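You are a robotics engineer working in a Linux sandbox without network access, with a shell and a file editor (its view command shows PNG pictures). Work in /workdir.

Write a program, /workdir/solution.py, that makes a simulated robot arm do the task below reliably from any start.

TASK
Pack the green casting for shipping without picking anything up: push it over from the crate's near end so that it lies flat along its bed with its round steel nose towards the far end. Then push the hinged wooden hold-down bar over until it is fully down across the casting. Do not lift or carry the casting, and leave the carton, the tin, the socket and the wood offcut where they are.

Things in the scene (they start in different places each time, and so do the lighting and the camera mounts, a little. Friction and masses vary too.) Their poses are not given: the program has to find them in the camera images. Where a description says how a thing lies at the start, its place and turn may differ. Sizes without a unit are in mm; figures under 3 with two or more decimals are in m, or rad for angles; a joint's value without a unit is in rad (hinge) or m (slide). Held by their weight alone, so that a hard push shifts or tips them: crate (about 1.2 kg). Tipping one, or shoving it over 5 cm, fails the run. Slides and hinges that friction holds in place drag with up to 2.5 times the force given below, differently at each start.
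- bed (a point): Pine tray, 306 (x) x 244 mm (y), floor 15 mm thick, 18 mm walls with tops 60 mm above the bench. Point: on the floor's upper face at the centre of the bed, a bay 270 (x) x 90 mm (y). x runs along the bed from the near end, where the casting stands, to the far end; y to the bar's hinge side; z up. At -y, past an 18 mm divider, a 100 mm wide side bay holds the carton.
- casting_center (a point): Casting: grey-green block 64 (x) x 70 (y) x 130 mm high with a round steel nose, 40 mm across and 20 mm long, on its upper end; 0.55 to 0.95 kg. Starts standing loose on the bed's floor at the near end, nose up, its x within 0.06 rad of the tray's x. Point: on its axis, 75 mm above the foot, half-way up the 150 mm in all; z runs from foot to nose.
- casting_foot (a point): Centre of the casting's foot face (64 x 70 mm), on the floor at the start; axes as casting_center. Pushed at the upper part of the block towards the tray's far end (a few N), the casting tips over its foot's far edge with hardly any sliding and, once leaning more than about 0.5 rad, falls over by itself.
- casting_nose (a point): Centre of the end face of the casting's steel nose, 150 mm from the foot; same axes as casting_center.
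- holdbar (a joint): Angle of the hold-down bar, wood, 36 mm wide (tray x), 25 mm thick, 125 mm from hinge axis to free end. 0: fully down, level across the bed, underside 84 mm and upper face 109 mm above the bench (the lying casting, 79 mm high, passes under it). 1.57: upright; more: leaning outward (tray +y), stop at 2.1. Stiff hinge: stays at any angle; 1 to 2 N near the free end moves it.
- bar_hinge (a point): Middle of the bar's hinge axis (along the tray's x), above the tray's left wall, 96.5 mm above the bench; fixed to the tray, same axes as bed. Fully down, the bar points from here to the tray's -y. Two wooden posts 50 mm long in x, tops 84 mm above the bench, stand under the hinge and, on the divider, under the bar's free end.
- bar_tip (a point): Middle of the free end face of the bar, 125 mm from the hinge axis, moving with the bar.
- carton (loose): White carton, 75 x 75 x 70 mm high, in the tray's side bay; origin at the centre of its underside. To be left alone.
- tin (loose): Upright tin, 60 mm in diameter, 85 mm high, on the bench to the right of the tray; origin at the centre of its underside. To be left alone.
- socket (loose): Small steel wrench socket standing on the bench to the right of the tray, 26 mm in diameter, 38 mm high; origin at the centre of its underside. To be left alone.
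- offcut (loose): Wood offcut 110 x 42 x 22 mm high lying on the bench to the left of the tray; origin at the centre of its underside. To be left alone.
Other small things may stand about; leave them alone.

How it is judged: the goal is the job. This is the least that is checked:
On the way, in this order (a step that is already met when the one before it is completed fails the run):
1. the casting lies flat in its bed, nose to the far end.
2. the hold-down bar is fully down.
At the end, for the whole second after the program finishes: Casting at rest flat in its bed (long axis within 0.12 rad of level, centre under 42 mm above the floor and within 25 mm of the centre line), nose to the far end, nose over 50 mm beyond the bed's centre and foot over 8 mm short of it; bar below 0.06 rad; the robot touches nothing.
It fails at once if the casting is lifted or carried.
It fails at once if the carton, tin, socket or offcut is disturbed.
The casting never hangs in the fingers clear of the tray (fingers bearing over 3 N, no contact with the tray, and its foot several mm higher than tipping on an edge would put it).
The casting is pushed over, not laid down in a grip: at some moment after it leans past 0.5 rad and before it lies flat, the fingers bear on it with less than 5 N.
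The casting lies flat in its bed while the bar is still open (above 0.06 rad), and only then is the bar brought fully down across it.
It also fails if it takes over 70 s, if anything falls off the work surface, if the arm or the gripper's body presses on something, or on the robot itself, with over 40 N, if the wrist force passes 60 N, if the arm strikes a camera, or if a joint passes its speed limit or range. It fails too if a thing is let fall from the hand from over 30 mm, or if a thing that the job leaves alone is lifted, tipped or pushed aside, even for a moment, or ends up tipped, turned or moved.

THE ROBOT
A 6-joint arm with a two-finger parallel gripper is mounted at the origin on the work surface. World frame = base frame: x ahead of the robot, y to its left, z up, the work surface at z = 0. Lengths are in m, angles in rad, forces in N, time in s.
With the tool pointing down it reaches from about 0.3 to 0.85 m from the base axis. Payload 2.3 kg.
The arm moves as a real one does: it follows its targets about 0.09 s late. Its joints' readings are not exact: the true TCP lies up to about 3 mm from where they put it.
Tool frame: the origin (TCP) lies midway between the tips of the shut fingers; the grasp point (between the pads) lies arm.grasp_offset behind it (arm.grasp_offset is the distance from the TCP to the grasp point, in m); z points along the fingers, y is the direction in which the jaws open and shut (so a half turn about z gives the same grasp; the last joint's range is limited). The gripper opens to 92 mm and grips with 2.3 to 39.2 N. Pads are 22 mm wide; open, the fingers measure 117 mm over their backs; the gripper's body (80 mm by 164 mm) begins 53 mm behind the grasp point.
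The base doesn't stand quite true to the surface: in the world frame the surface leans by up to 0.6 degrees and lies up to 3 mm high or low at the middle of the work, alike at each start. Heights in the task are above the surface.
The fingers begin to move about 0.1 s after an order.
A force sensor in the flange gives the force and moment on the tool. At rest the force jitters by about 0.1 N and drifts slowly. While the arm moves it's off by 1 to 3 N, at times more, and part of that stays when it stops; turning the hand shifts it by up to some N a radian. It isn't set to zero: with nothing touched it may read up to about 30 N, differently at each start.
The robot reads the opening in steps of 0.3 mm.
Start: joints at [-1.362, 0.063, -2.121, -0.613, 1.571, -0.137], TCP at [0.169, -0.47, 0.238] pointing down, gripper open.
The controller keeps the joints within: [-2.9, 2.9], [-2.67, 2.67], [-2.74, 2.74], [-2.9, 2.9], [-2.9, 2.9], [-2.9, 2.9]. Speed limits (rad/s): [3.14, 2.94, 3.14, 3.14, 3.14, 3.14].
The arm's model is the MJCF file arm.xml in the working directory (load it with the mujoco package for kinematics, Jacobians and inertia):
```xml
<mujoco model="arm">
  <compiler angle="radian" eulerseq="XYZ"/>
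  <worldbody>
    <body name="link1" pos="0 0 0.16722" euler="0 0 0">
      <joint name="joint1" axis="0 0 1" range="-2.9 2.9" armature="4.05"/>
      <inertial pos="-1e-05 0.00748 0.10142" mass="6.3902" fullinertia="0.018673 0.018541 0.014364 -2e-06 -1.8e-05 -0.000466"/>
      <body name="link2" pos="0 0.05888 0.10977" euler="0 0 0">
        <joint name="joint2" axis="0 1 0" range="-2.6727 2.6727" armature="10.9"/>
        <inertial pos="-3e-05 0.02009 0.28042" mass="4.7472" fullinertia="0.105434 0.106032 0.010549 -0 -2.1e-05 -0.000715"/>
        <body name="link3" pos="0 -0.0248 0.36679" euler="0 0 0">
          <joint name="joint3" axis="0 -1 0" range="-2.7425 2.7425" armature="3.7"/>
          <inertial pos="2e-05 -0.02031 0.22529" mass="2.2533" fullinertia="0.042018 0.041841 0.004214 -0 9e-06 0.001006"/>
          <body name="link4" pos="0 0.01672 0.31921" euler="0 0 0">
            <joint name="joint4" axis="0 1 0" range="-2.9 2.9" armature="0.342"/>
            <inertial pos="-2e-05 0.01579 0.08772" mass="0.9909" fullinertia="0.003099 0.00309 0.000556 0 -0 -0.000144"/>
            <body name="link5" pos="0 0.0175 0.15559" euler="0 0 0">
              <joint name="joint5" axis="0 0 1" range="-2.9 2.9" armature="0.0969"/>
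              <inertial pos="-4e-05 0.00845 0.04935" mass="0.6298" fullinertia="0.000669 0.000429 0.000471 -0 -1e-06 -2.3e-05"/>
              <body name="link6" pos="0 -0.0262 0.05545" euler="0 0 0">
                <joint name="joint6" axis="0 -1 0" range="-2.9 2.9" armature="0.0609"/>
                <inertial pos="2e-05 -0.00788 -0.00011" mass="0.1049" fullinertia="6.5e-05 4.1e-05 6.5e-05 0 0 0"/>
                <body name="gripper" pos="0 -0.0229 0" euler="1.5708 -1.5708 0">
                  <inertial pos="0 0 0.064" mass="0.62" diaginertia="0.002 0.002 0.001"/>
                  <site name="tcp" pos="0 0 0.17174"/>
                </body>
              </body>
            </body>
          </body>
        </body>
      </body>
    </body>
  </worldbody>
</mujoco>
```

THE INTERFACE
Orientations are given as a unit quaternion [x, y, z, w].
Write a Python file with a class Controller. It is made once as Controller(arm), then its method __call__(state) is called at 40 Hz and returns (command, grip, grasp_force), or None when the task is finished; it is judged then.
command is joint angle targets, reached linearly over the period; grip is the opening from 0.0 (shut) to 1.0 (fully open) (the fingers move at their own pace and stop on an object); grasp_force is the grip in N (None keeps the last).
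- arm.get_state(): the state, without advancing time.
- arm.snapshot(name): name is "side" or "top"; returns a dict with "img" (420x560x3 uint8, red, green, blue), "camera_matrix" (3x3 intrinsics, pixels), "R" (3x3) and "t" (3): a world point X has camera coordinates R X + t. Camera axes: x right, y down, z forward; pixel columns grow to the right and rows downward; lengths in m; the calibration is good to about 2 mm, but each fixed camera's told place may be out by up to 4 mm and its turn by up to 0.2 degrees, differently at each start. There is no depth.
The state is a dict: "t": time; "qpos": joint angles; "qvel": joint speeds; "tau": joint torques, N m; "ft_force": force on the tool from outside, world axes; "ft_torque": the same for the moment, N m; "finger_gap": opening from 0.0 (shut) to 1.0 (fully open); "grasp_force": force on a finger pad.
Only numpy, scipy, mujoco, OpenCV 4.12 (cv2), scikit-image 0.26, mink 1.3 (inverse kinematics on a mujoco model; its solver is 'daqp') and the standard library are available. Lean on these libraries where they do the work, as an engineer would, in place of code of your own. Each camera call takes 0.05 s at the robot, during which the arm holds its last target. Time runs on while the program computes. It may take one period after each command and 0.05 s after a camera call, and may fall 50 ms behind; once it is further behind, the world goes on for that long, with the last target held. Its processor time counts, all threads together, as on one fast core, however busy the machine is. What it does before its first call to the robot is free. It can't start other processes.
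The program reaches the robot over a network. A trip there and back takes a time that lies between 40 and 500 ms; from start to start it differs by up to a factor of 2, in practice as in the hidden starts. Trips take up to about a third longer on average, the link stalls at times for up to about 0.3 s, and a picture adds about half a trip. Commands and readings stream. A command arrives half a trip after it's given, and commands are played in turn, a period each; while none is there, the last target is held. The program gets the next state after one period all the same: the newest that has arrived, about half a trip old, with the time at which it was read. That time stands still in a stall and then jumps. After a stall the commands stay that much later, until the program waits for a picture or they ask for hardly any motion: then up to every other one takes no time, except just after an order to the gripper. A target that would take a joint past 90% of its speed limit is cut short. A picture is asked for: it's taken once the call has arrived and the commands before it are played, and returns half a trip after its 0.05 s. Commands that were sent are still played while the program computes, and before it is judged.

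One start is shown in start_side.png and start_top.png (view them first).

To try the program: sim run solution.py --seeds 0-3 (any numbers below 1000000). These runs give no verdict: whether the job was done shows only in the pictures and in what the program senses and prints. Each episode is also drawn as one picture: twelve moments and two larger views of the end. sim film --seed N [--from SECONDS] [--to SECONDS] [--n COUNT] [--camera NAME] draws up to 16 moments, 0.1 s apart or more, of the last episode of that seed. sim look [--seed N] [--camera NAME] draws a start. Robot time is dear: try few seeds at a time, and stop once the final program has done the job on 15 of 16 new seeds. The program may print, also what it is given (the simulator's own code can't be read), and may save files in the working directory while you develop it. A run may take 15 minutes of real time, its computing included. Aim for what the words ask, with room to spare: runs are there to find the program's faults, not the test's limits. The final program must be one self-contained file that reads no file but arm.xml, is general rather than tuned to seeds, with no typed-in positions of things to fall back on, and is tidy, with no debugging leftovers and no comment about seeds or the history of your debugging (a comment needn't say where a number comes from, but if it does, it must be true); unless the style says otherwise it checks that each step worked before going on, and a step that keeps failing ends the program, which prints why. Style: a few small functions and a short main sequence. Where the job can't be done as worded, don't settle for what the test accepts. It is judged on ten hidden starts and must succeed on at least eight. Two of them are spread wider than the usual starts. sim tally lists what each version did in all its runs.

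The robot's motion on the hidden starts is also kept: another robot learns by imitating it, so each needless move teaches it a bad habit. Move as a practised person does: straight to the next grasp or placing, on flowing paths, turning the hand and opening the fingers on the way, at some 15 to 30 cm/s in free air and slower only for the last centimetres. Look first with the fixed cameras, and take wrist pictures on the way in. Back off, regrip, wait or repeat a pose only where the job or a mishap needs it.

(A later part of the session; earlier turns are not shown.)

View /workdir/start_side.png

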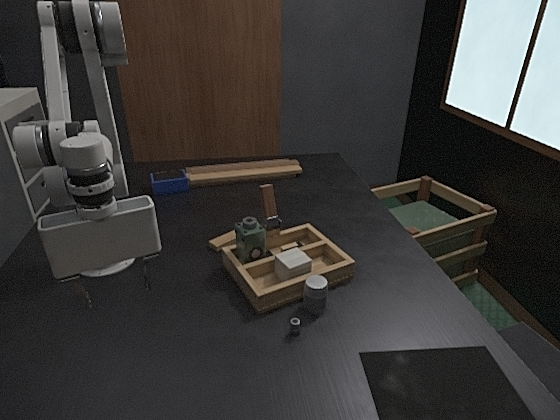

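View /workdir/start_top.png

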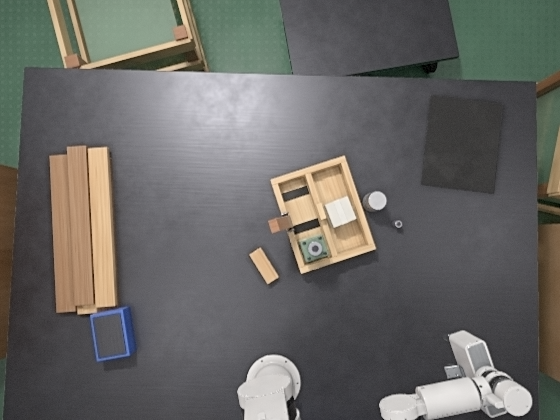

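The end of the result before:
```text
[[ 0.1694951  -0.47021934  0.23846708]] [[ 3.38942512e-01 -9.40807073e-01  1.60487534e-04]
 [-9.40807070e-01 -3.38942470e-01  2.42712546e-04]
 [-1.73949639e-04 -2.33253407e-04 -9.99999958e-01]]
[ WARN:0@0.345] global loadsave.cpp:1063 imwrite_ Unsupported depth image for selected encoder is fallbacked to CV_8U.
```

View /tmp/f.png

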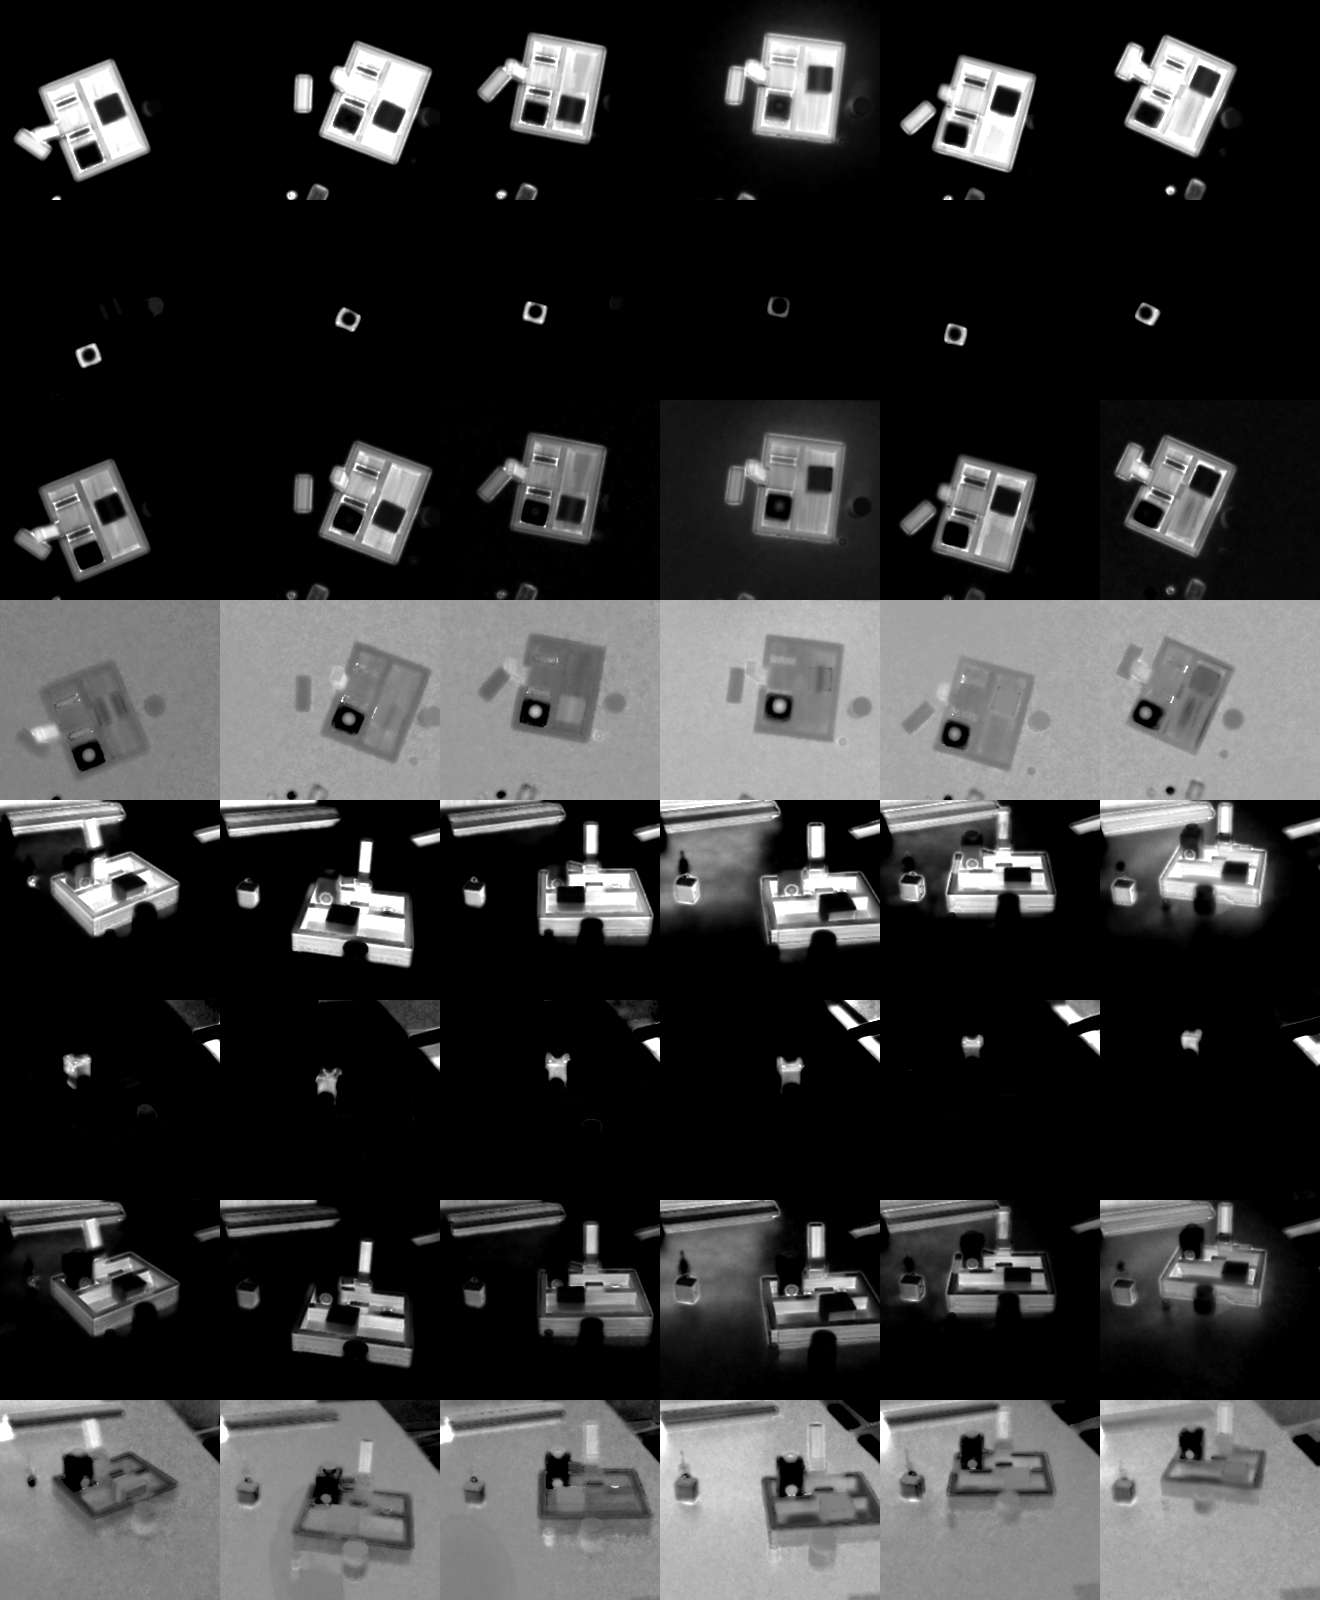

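```bash
cd /workdir; cat > vis.py <<'E'
import itertools
import cv2
import numpy as np
from scipy.ndimage import map_coordinates
from scipy.optimize import brute, fmin
from scipy.spatial.transform import Rotation

HINGE_Y, HINGE_Z = 0.054, 0.0965
FLOOR=0.015

def rot(axis, angle):
    return cv2.Rodrigues(np.eye(3)["xyz".index(axis)] * angle)[0]

def to_world(tray, points):
    return points @ rot("z", tray[2]).T + [tray[0], tray[1], 0.0]

def box(xs, ys, zs):
    return np.array(list(itertools.product(xs, ys, zs)))

TRAY = box((-0.153, 0.153), (-0.181, 0.063), (0.0, 0.060))

def standing(x, y):
    return box((x - 0.032, x + 0.032), (y - 0.035, y + 0.035), (0.060, 0.145))

def bar(x, angle):
    return box((-0.018, 0.018), (-0.125, -0.03), (-0.0125, 0.0125)) @ rot("x", -angle).T + [x, HINGE_Y, HINGE_Z]

class View:
    def __init__(self, shot):
        self.P = shot["camera_matrix"] @ np.c_[shot["R"], shot["t"]]
        r, g, b = cv2.split(cv2.GaussianBlur(shot["img"].astype(np.float32), (0, 0), 0.7))
        self.pine = (2*r - b) / 255
        self.warm = (r-b)/255
        self.red = (r - g) / (r + g + b + 30)
        self.green=-self.red

    def project(self, points):
        h = points @ self.P[:, :3].T + self.P[:, 3]
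        return h[:, :2] / h[:, 2:]

    def contrast(self, colour, corners, gap=1.5):
        hull = cv2.convexHull(self.project(corners).astype(np.float32))[:, 0]
        edges = np.roll(hull, -1, 0) - hull
        length = np.linalg.norm(edges, axis=1)
        inward = gap * edges[:, ::-1] * [-1, 1] / length[:, None]
        on = hull + np.linspace(0.05, 0.95, 24)[:, None, None] * edges
        inside, outside = map_coordinates(getattr(self,colour), np.array([on + inward, on - inward]).T[::-1], order=1, mode="nearest").T
        return np.average((inside - outside).mean(0), weights=length)

def coarse(top):
    cell, x0,y0 = 0.005, 0.15,-0.6
    plane = top.P @ np.array([[cell, 0, x0], [0, cell, y0], [0, 0, 0.06], [0, 0, 1]])
    plan = cv2.warpPerspective(top.warm, plane, (190, 240), flags=cv2.WARP_INVERSE_MAP | cv2.INTER_LINEAR)
    best=[]
    for yaw in np.arange(-1.3, 1.31, 0.065):
        t = np.zeros((90, 90), np.float32)
        c = to_world((0,0,yaw), TRAY[[0,2,6,4]]+[0,0.059,0])[:, :2] / cell + 45
        cv2.fillConvexPoly(t, np.int32(c.round()), 1.0)
        _, s, _, at = cv2.minMaxLoc(cv2.matchTemplate(plan, t, cv2.TM_CCOEFF_NORMED))
        mid = (np.array(at) + 45) * cell + [x0,y0]
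        best.append((s, *to_world((*mid, yaw), np.array([0, 0.059, 0]))[:2], yaw))
    return max(best)

def refine(f,p,steps):
    p=np.array(p)
    return fmin(lambda p:-f(p),p,initial_simplex=np.vstack([p,p+np.diag(steps)]),xtol=3e-4,disp=False)
def search(f,ranges):
    p=brute(lambda p:-f(p),[slice(*r) for r in ranges],finish=None)
    p=refine(f,p,[r[2]/2 for r in ranges])
    return p,f(p)
E
cat > /tmp/t.py <<'E'
import sys,time;sys.path.insert(0,'/workdir')
from vis import *
import pickle,glob
np.set_printoptions(precision=4,suppress=True,linewidth=200)
D=[pickle.load(open(f,'rb')) for f in sorted(glob.glob('data/s_*'))]
O={'top':[],'side':[]}
for d in D:
    t0=time.process_time()
    top,side=View(d['top']),View(d['side'])
    s,*c=coarse(top)
    tr=refine(lambda p:top.contrast('pine',to_world(p,TRAY)),c,[.004,.004,.03])
    ts=refine(lambda p:side.contrast('warm',to_world(p,TRAY),2),tr,[.004,.004,.02])
    ca,sc=search(lambda p:top.contrast('green',to_world(tr,standing(*p))),[(-.11,-.03,.004),(-.012,.0121,.004)])
    cs,scs=search(lambda p:side.contrast('green',to_world(ts,standing(*p))),[(-.11,-.03,.004),(-.012,.0121,.004)])
    R=[(-.04,.041,.005),(1.4,2.16,.04)]
    ft=lambda p:top.contrast('red',to_world(tr,bar(*p)));fs=lambda p:side.contrast('red',to_world(ts,bar(*p)))
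    b,sb=search(lambda p:ft(p)+fs(p),R)
    dt=time.process_time()-t0
    print(round(s,2),tr,ts-tr,'cast',ca,cs,round(sc,3),'bar',b,round(sb,3),search(ft,R)[0],search(fs,R)[0],round(dt,2))
    for n,v,t in(('top',top,tr),('side',side,ts)):
        k=3;im=cv2.resize(d[n]['img'][...,::-1],None,fx=k,fy=k,interpolation=cv2.INTER_CUBIC)
        for B in(TRAY,standing(*ca),bar(*b)):
            cv2.polylines(im,[cv2.convexHull(np.int32(((v.project(to_world(t,B))+.5)*k-.5)*16))],True,(255,255,0),1,cv2.LINE_AA,4)
        u,w=np.int32(v.project(to_world(t,np.array([[0,-.03,.08]])))[0]*k)
        O[n].append(im[w-220:w+220,u-220:u+220])
for n,T in O.items(): cv2.imwrite(f'/tmp/{n}.png',np.vstack([np.hstack(T[i:i+4]) for i in(0,4,8)]))
E
python /tmp/t.py
```

View /tmp/top.png

View /tmp/side.png

```text
0.79 [0.5406 0.0128 0.4048] [ 0.0004 -0.0048 -0.0021] cast [-0.0908 -0.0006] [-0.0927 -0.0005] 0.06 bar [0.0113 2.0303] 0.074 [0.0129 2.03  ] [0.0001 1.6367] 0.75
0.78 [ 0.6493 -0.0729 -0.4373] [ 0.0008 -0.0018 -0.0062] cast [-0.0834  0.0021] [-0.0798  0.0006] 0.053 bar [0.0098 1.8837] 0.089 [0.0146 1.8961] [0.0122 1.5145] 0.36
0.82 [ 0.6264 -0.1343 -0.3686] [0.0047 0.0051 0.0006] cast [-0.0851  0.0032] [-0.0863  0.0022] 0.062 bar [0.0105 1.7755] 0.092 [0.0142 1.7804] [0.011 1.491] 0.35
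0.83 [ 0.6316 -0.1689  0.0747] [ 0.0007  0.0042 -0.0062] cast [-0.0949  0.0015] [-0.0908  0.0005] 0.056 bar [0.0121 2.0065] 0.078 [0.0121 2.0095] [0.0088 1.8819] 0.37
0.79 [ 0.6296  0.0364 -0.3796] [ 0.0009 -0.0031 -0.0039] cast [-0.0876 -0.0012] [-0.0863  0.002 ] 0.06 bar [0.0153 1.8259] 0.067 [0.0153 1.8303] [0.0154 1.8032] 0.37
0.79 [ 0.666  -0.0582 -0.1956] [0.0003 0.0036 0.0022] cast [-0.096  -0.0008] [-0.0963 -0.0031] 0.054 bar [0.0135 1.9243] 0.08 [0.016  1.9273] [0.0171 2.3943] 0.38
0.78 [ 0.6866 -0.1184 -0.1102] [-0.0017  0.0078 -0.0324] cast [-0.0762  0.0021] [-0.0784 -0.0001] 0.044 bar [0.0153 1.8587] 0.066 [0.0053 1.9539] [0.0119 1.6059] 0.38
0.81 [ 0.602   0.0164 -0.2451] [-0.0015  0.0074 -0.0103] cast [-0.0927  0.0033] [-0.089   0.0051] 0.065 bar [0.0108 1.6487] 0.053 [0.0118 1.6509] [0.0101 1.3987] 0.7
0.78 [0.5563 0.1226 0.2569] [ 0.     -0.0015 -0.0035] cast [-0.0828 -0.0019] [-0.0798  0.0032] 0.056 bar [0.0173 1.6723] 0.038 [0.0192 1.6692] [0.0007 1.3954] 0.43
0.79 [0.6373 0.0617 0.2481] [-0.008   0.     -0.0116] cast [-0.0822  0.002 ] [-0.0801  0.0069] 0.051 bar [0.0128 1.9873] 0.068 [0.0126 1.9945] [-0.0046  1.5926] 0.38
0.83 [ 0.6487 -0.096  -0.3136] [ 0.0047  0.0058 -0.0036] cast [-0.09   -0.0016] [-0.0889  0.0012] 0.058 bar [0.0134 1.8408] 0.078 [0.0151 1.841 ] [0.0126 1.5608] 0.36
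0.78 [ 0.6365  0.0885 -0.4249] [0.0048 0.0098 0.0037] cast [-0.0936  0.0004] [-0.0963  0.0071] 0.058 bar [0.0174 1.7403] 0.065 [0.0174 1.7405] [0.0162 1.8139] 0.67
```

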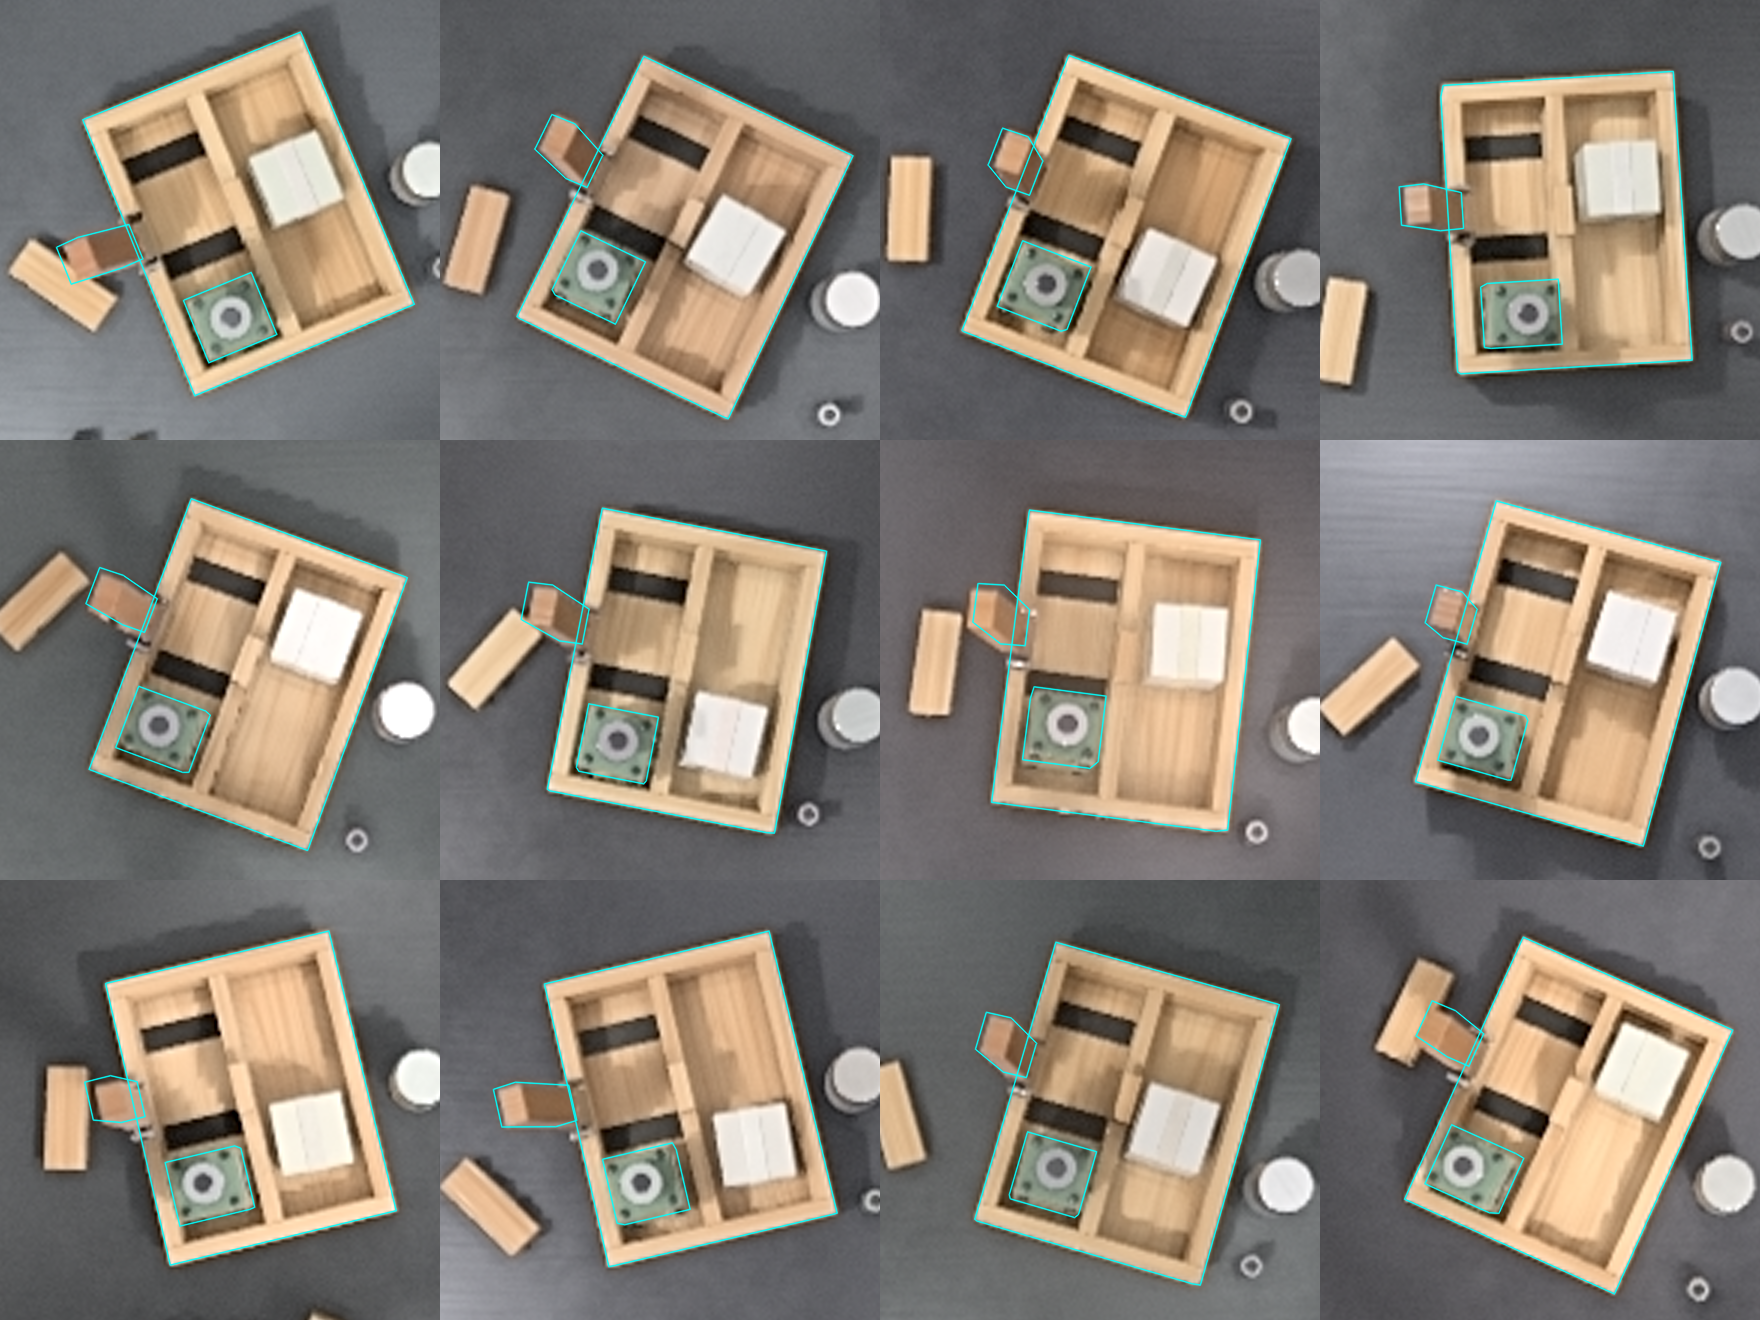

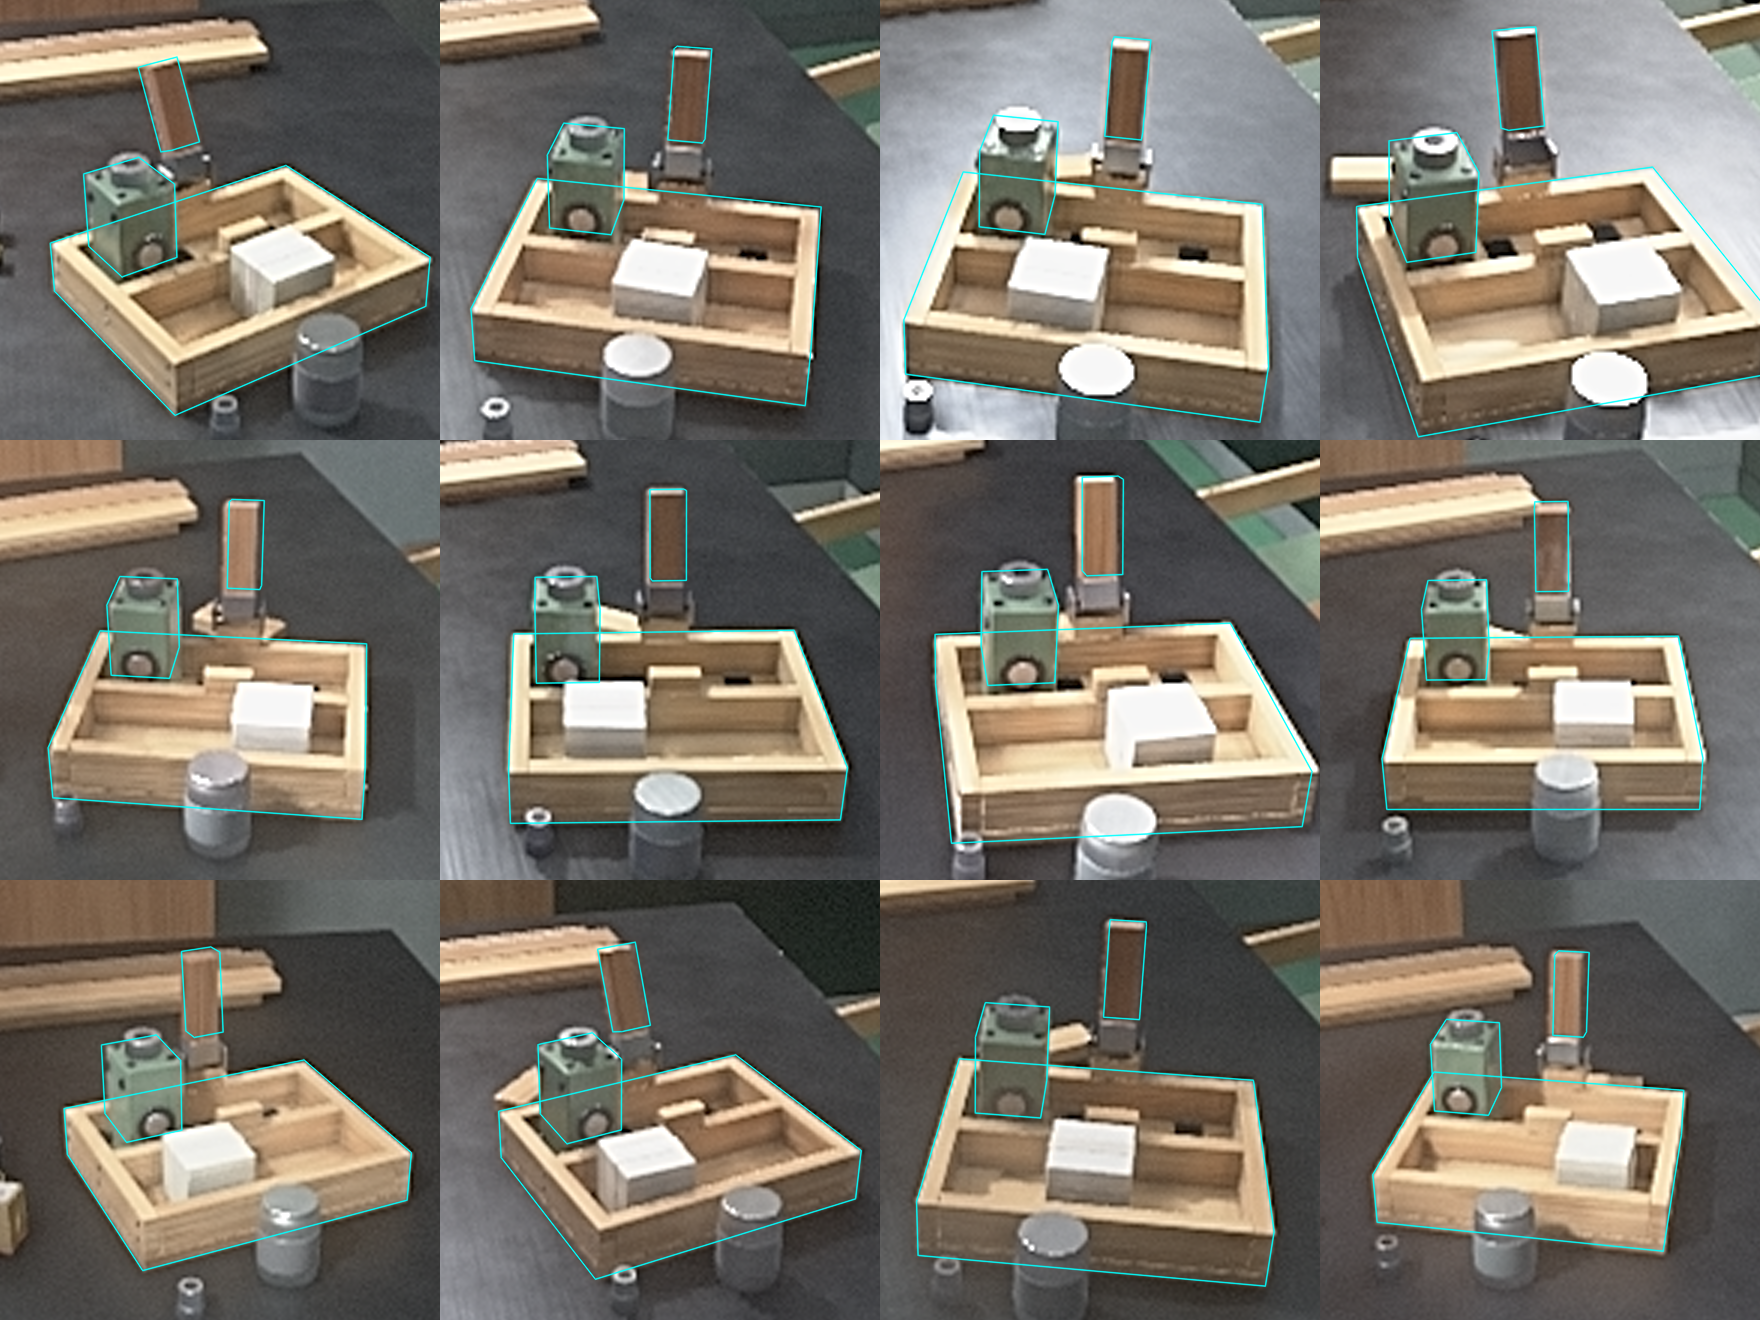

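```bash
cd /workdir; cat > solution.py <<'E'
"""Tip the casting into its bed with shut fingers, then push the hold-down bar over it.

Geometry is in the tray's frame: origin on the bench under the bed's centre, x towards the
far end, y towards the hinge. A tray pose is (x, y, yaw) in the world. A hand pose is
(x, y, z, yaw, tilt) in the tray's frame; a positive tilt points the fingers forward.
"""
import itertools
from types import SimpleNamespace

import cv2
import mink
import mujoco
import numpy as np
from scipy.interpolate import CubicSpline, PchipInterpolator
from scipy.ndimage import map_coordinates
from scipy.optimize import brute, fmin

DT = 0.025
TRIES = 3
FLOOR, RIM = 0.015, 0.060
BLOCK_X, BLOCK_Y, BLOCK_Z = 0.064, 0.070, 0.130
HINGE_Y, HINGE_Z = 0.054, 0.0965
BAR_LENGTH, BAR_WIDTH, BAR_THICK = 0.125, 0.036, 0.025
PAD_HALF, TIP_HALF = 0.011, 0.008   # half-size of the shut fingertips along and across the tray

PUSH_HEIGHT = 0.110                 # above the casting's foot
PUSH_LEAN = 0.65                    # well past the casting's balance point
PUSH_TILT = 0.5                     # keeps the gripper's body back from the open bar
BAR_RADIUS = 0.105                  # from the hinge to the fingertips
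SEAT_RANGE = 0.009                  # how far the bar's stop may be from its expected height
SEAT_FORCE = 6.0                    # rise above the hinge's drag that marks the stop
FAST, ACCEL = 0.28, 0.7


class Failure(Exception):
    """A step cannot be completed."""


# ---------------------------------------------------------------- geometry

def rot(axis, angle):
    return cv2.Rodrigues(np.eye(3)["xyz".index(axis)] * angle)[0]


def to_world(tray, points):
    return points @ rot("z", tray[2]).T + [tray[0], tray[1], 0.0]


def box(xs, ys, zs):
    return np.array(list(itertools.product(xs, ys, zs)))


def span(middle, size):
    return middle - size / 2, middle + size / 2


TRAY_BOX = box(span(0, 0.306), span(-0.059, 0.244), (0, RIM))


def standing_box(x, y):
    """The part of the standing casting's block that shows above the rim."""
    return box(span(x, BLOCK_X), span(y, BLOCK_Y), (RIM, FLOOR + BLOCK_Z))


def lying_box(x, y):
    """The part of the lying casting's block that shows above the rim."""
    return box(span(x, BLOCK_Z), span(y, BLOCK_Y), (RIM, FLOOR + BLOCK_X))


def bar_box(x, angle):
    """The bar without its steel hinge strap."""
    level = box(span(0, BAR_WIDTH), (-BAR_LENGTH, -0.03), span(0, BAR_THICK))
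    return level @ rot("x", -angle).T + [x, HINGE_Y, HINGE_Z]


# ---------------------------------------------------------------- vision

class View:
    """One calibrated picture, as colour maps that outlines of boxes are fitted to."""

    def __init__(self, shot):
        self.projection = shot["camera_matrix"] @ np.c_[shot["R"], shot["t"]]
        r, g, b = cv2.split(cv2.GaussianBlur(shot["img"].astype(np.float32) / 255, (0, 0), 0.7))
        self.maps = {"warm": r - b, "pine": 2 * r - b, "red": r - g,
                     "green": (g - r) / (r + g + b + 0.1)}

    def contrast(self, colour, tray, corners):
        """How much more of the colour lies just inside a box's outline than just outside."""
        h = np.c_[to_world(tray, corners), np.ones(len(corners))] @ self.projection.T
        hull = cv2.convexHull(np.float32(h[:, :2] / h[:, 2:]))[:, 0]
        edges = np.roll(hull, -1, axis=0) - hull
        lengths = np.linalg.norm(edges, axis=1)
        inward = 1.5 * edges[:, ::-1] * [-1, 1] / lengths[:, None]
        outline = hull + np.linspace(0.05, 0.95, 24)[:, None, None] * edges
        pixels = np.array([outline + inward, outline - inward]).T[::-1]
        inside, outside = map_coordinates(self.maps[colour], pixels, order=1, mode="nearest").T
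        return np.average((inside - outside).mean(axis=0), weights=lengths)


def refine(score, guess, steps):
    simplex = np.vstack([guess, guess + np.diag(steps)])
    return fmin(lambda p: -score(p), guess, initial_simplex=simplex, xtol=3e-4, disp=False)


def fit(view, colour, tray, shape, *ranges):
    """The best parameters of a shape within (low, high, step) ranges, and their contrast."""
    def score(p):
        return view.contrast(colour, tray, shape(*p))
    guess = brute(lambda p: -score(p), [slice(*r) for r in ranges], finish=None)
    best = refine(score, guess, [r[2] / 2 for r in ranges])
    return best, score(best)


def find_tray(top):
    """Match the tray's rectangle in a plan of the arm's reach, then fit its outline."""
    cell, corner, half = 0.005, np.array([0.1, -0.6]), 50
    grid = np.array([[cell, 0, corner[0]], [0, cell, corner[1]], [0, 0, RIM], [0, 0, 1]])
    plan = cv2.warpPerspective(top.maps["warm"], top.projection @ grid, (200, 240),
                               flags=cv2.WARP_INVERSE_MAP | cv2.INTER_LINEAR)
    matches = []
    for yaw in np.linspace(-1.3, 1.3, 41):
        middle = to_world((0, 0, yaw), TRAY_BOX.mean(axis=0))[:2]
        outline = (to_world((0, 0, yaw), TRAY_BOX[[0, 2, 6, 4]])[:, :2] - middle) / cell + half
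        template = np.zeros((2 * half, 2 * half), np.float32)
        cv2.fillConvexPoly(template, np.int32(outline.round()), 1.0)
        _, score, _, at = cv2.minMaxLoc(cv2.matchTemplate(plan, template, cv2.TM_CCOEFF_NORMED))
        matches.append((score, *(corner + cell * (np.array(at) + half) - middle), yaw))
    score, *guess = max(matches)
    if score < 0.5:
        raise Failure("the tray is not in view")
    return refine(lambda p: top.contrast("pine", p, TRAY_BOX), np.array(guess), [0.004, 0.004, 0.03])


def find_casting(view, tray, shape):
    """(x, y) of the casting's block if it is seen in the given attitude, else None."""
    place, contrast = fit(view, "green", tray, shape, (-0.11, 0.075, 0.006), (-0.01, 0.011, 0.005))
    return place if contrast > 0.025 else None


def survey(arm):
    top, side = View(arm.snapshot("top")), View(arm.snapshot("side"))
    tray = find_tray(top)
    casting = find_casting(top, tray, standing_box)
    if casting is None:
        raise Failure("no casting stands in the bed")
    (bar_x, bar_angle), contrast = fit(top, "red", tray, bar_box, (-0.04, 0.05, 0.006), (1.3, 2.15, 0.04))
    if contrast < 0.01:
        raise Failure("the open bar is not in view")
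    # Fitting the tray again in the side picture cancels that camera's mounting error.
    side_tray = refine(lambda p: side.contrast("warm", p, TRAY_BOX), tray, [0.004, 0.004, 0.02])
    return SimpleNamespace(tray=tray, side_tray=side_tray, casting=casting, bar_x=bar_x, bar_angle=bar_angle)


# ---------------------------------------------------------------- motion

class Hand:
    """Turns hand poses in the tray's frame into joint targets. Moves are generators."""

    def __init__(self, model, state, tray):
        self.tray, self.state = tray, state
        self.target, self.sensed = mink.Configuration(model), mink.Configuration(model)
        self.target.update(state["qpos"])
        self.task = mink.FrameTask("tcp", "site", position_cost=1.0, orientation_cost=0.1, lm_damping=0.1)
        self.limits = [mink.ConfigurationLimit(model),
                       mink.VelocityLimit(model, {model.joint(i).name: 1.0 for i in range(model.njnt)})]
        self.pose = self.measure()

    def measure(self):
        self.sensed.update(self.state["qpos"])
        tcp = self.sensed.get_transform_frame_to_world("tcp", "site")
        back = rot("z", -self.tray[2])
        ahead = back @ tcp.rotation().as_matrix()[:, 0]
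        place = back @ (tcp.translation() - [*self.tray[:2], 0])
        return np.r_[place, np.arctan2(ahead[1], ahead[0]), np.arcsin(ahead[2])]

    def step(self, pose):
        self.pose = np.array(pose)
        turn = rot("z", self.tray[2] + pose[3]) @ rot("y", -pose[4]) @ rot("x", np.pi)
        self.task.set_target(mink.SE3.from_rotation_and_translation(
            mink.SO3.from_matrix(turn), to_world(self.tray, self.pose[:3])))
        for _ in range(2):
            speed = mink.solve_ik(self.target, [self.task], DT, "daqp", damping=1e-6, limits=self.limits)
            self.target.integrate_inplace(speed, DT)
        if np.linalg.norm(self.task.compute_error(self.target)[:3]) > 0.005:
            raise Failure("the path is out of the arm's reach")
        return self.target.q

    def glide(self, waypoints, end_speed=0.0):
        """One smooth path through (pose, speed limit on the way to it) pairs."""
        poses = np.array([self.pose] + [pose for pose, _ in waypoints])
        knots = np.r_[0, np.cumsum(np.linalg.norm(np.diff(poses[:, :3], axis=0), axis=1))]
        path = PchipInterpolator(knots, poses)
        u = np.linspace(0, knots[-1], 400)
        s = np.r_[0, np.cumsum(np.linalg.norm(np.diff(path(u)[:, :3], axis=0), axis=1))]
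        limit = np.array([speed for _, speed in waypoints])[np.searchsorted(knots[1:], u)]
        limit[0], limit[-1] = 0.0, end_speed
        speed = np.sqrt((limit ** 2 + 2 * ACCEL * np.abs(s[:, None] - s)).min(axis=1))
        times = np.r_[0, np.cumsum(2 * np.diff(s) / (speed[1:] + speed[:-1]))]
        ticks = np.linspace(0, times[-1], int(np.ceil(times[-1] / DT)) + 1)[1:]
        for pose in path(CubicSpline(times, u)(ticks)):
            yield self.step(pose)

    def press(self, lowest):
        """Creep down until the force rises; False if the height `lowest` is reached first."""
        forces = []
        for _ in range(round(4.0 / DT)):
            height = self.measure()[2]
            if height < lowest:
                break
            if height - self.pose[2] < 0.006:
                forces.append(self.state["ft_force"][2])
                if forces[-1] - np.median(forces) > SEAT_FORCE:
                    return True
            # Leading the measured height by little bounds the force when the link stalls.
            drop = np.clip(self.pose[2] - (height - 0.003), 0, 0.012 * DT)
            yield self.step(self.pose - [0, 0, drop, 0, 0])
        return False


# ---------------------------------------------------------------- the job

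def on_casting(casting, lean):
    """Hand pose touching the near face of the casting as it leans on its foot's far edge."""
    pivot = np.array([casting[0] + BLOCK_X / 2, casting[1], FLOOR])
    touch = pivot + rot("y", lean) @ [-BLOCK_X, 0, PUSH_HEIGHT]
    return np.r_[touch - rot("y", -PUSH_TILT) @ [PAD_HALF, 0, 0], 0, PUSH_TILT]


def on_bar(x, angle):
    """Hand pose touching the bar's outer face, fingers straight down."""
    touch = rot("x", -angle) @ [0, -BAR_RADIUS, BAR_THICK / 2]
    return np.r_[touch + [x, HINGE_Y + TIP_HALF, HINGE_Z], 0, 0]


def tip_casting(arm, hand, scene):
    for _ in range(TRIES):
        touch = on_casting(scene.casting, 0)
        yield from hand.glide([(touch + [-0.055, 0, 0.012, 0, 0], FAST), (touch - [0.012, 0, 0, 0, 0], 0.15)]
                              + [(on_casting(scene.casting, a), 0.06) for a in np.linspace(0.05, PUSH_LEAN, 7)])
        side = View(arm.snapshot("side"))
        if find_casting(side, scene.side_tray, lying_box) is not None:
            return
    raise Failure("the casting does not fall over")


def close_bar(arm, hand, scene):
    x = scene.bar_x
    first = min(scene.bar_angle, np.pi / 2)
    behind = on_bar(x, scene.bar_angle)
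    behind[1] = bar_box(x, scene.bar_angle)[:, 1].max() + TIP_HALF + 0.025
    beside = np.array([x - 0.06, behind[1] - 0.04, behind[2], 0, PUSH_TILT / 2])
    corner = np.array([x - 0.04, behind[1], behind[2], 0, PUSH_TILT / 6])
    arc = [(on_bar(x, a), 0.10) for a in np.linspace(first, SEAT_RANGE / BAR_RADIUS, 12)]
    yield from hand.glide([(beside, FAST), (corner, 0.18), (behind, 0.15)] + arc, end_speed=0.012)
    seated = yield from hand.press(on_bar(x, 0)[2] - SEAT_RANGE)
    yield from hand.glide([(hand.pose + [0, 0, 0.07, 0, 0], FAST)])
    side = View(arm.snapshot("side"))
    print(seated)


class Controller:
    def __init__(self, arm):
        self.arm = arm
        self.model = mujoco.MjModel.from_xml_path("arm.xml")
        self.hand = None
        self.job = self.main()

    def main(self):
        scene = survey(self.arm)
        self.hand = Hand(self.model, self.arm.get_state(), scene.tray)
        yield from tip_casting(self.arm, self.hand, scene)
        yield from close_bar(self.arm, self.hand, scene)
        print("Done: the casting lies in its bed and the bar is down.")

    def __call__(self, state):
        if self.hand:
            self.hand.state = state
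        try:
            return next(self.job), 0.0, 20.0
        except Failure as why:
            print(f"Stopped: {why}.")
        except StopIteration:
            pass
        return None
E
cat > mkdev.sh <<'E'
cat solution.py > dev.py
cat >> dev.py <<'P'

import pickle, time, os
_C=Controller
class _Arm:
    def __init__(s,a): s.a=a; s.shots=[]
    def __getattr__(s,n): return getattr(s.a,n)
    def snapshot(s,n):
        r=s.a.snapshot(n); s.shots.append((n,r)); return r
class Controller(_C):
    def __init__(s,arm):
        super().__init__(_Arm(arm)); s.log=[]
    def __call__(s,st):
        r=super().__call__(st)
        if s.hand: s.log.append(np.r_[st['t'],s.hand.pose,s.hand.measure(),rot('z',-s.hand.tray[2])@st['ft_force'],st['qvel'],st['finger_gap']])
        if r is None:
            f=f'/workdir/data/r_{time.time_ns()}.pkl'; print(f)
            pickle.dump((s.arm.shots,np.array(s.log)),open(f,'wb'))
        return r
P
E
cat > /tmp/t2.py <<'E'
import sys,time;sys.path.insert(0,'/workdir')
from solution import *
import pickle,glob
np.set_printoptions(precision=4,suppress=True,linewidth=200)
class A:
    def __init__(s,d):s.d=d
    def snapshot(s,n):return s.d[n]
for f in sorted(glob.glob('data/s_*')):
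    d=pickle.load(open(f,'rb'));t=time.process_time();sc=survey(A(d));dt=time.process_time()-t
    top,side=View(d['top']),View(d['side'])
    R=((-0.11, 0.075, 0.006), (-0.01, 0.011, 0.005))
    print(sc.tray,sc.casting,round(sc.bar_x,4),round(sc.bar_angle,3),round(top.contrast('red',sc.tray,bar_box(sc.bar_x,sc.bar_angle)),3),round(dt,2),fit(side,'green',sc.side_tray,lying_box,*R),fit(side,'green',sc.side_tray,standing_box,*R))
E
python /tmp/t2.py
```

```text
[0.5406 0.0128 0.4048] [-0.0908 -0.0005] 0.0111 1.956 0.061 0.36 (array([-0.0913, -0.0008]), np.float32(0.013368315)) (array([-0.0931, -0.0016]), np.float32(0.030400343))
[ 0.6493 -0.0729 -0.4373] [-0.0834  0.002 ] 0.011 1.856 0.069 0.36 (array([-0.1102,  0.0009]), np.float32(0.010605887)) (array([-0.0795,  0.0008]), np.float32(0.021150865))
[ 0.6264 -0.1343 -0.3686] [-0.085   0.0031] 0.0113 1.742 0.056 0.35 (array([-0.0553, -0.0015]), np.float32(0.008949954)) (array([-0.0861,  0.0025]), np.float32(0.01304496))
[ 0.6316 -0.1689  0.0747] [-0.0951  0.0016] 0.0121 1.974 0.045 0.34 (array([-0.0881,  0.0003]), np.float32(0.009296079)) (array([-0.0908, -0.0002]), np.float32(0.018088073))
[ 0.6296  0.0364 -0.3796] [-0.0876 -0.0014] 0.0114 1.788 0.078 0.34 (array([-0.0561,  0.0052]), np.float32(0.013861096)) (array([-0.0855,  0.0012]), np.float32(0.026631223))
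[ 0.666  -0.0582 -0.1956] [-0.096  -0.0006] 0.0108 1.866 0.048 0.35 (array([0.0398, 0.0021]), np.float32(0.0029587816)) (array([-0.0968, -0.0055]), np.float32(0.016499244))
[ 0.6866 -0.1184 -0.1102] [-0.0762  0.0022] 0.0101 1.905 0.059 0.35 (array([-0.0448,  0.0044]), np.float32(0.010949263)) (array([-0.0772, -0.0002]), np.float32(0.0243358))
[ 0.602   0.0164 -0.2451] [-0.0928  0.0034] 0.0113 1.626 0.049 0.35 (array([-0.0519,  0.0034]), np.float32(0.010283215)) (array([-0.0839,  0.0034]), np.float32(0.025869342))
[0.5563 0.1226 0.2569] [-0.0829 -0.0019] 0.0106 1.596 0.051 0.43 (array([-0.0998, -0.0063]), np.float32(0.007124515)) (array([-0.0793,  0.0038]), np.float32(0.032646324))
[0.6373 0.0617 0.2481] [-0.0822  0.0019] 0.0112 1.952 0.067 0.49 (array([ 0.0624, -0.0006]), np.float32(0.0066838614)) (array([-0.08 ,  0.006]), np.float32(0.02170517))
[ 0.6487 -0.096  -0.3135] [-0.09   -0.0017] 0.0116 1.808 0.062 0.42 (array([-0.0845, -0.0042]), np.float32(0.006525673)) (array([-0.0889,  0.001 ]), np.float32(0.02229104))
[ 0.6365  0.0885 -0.4249] [-0.0936  0.0004] 0.0141 2.008 0.053 0.42 (array([-0.1232,  0.0072]), np.float32(0.009478716)) (array([-0.0968,  0.0075]), np.float32(0.029462665))
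```

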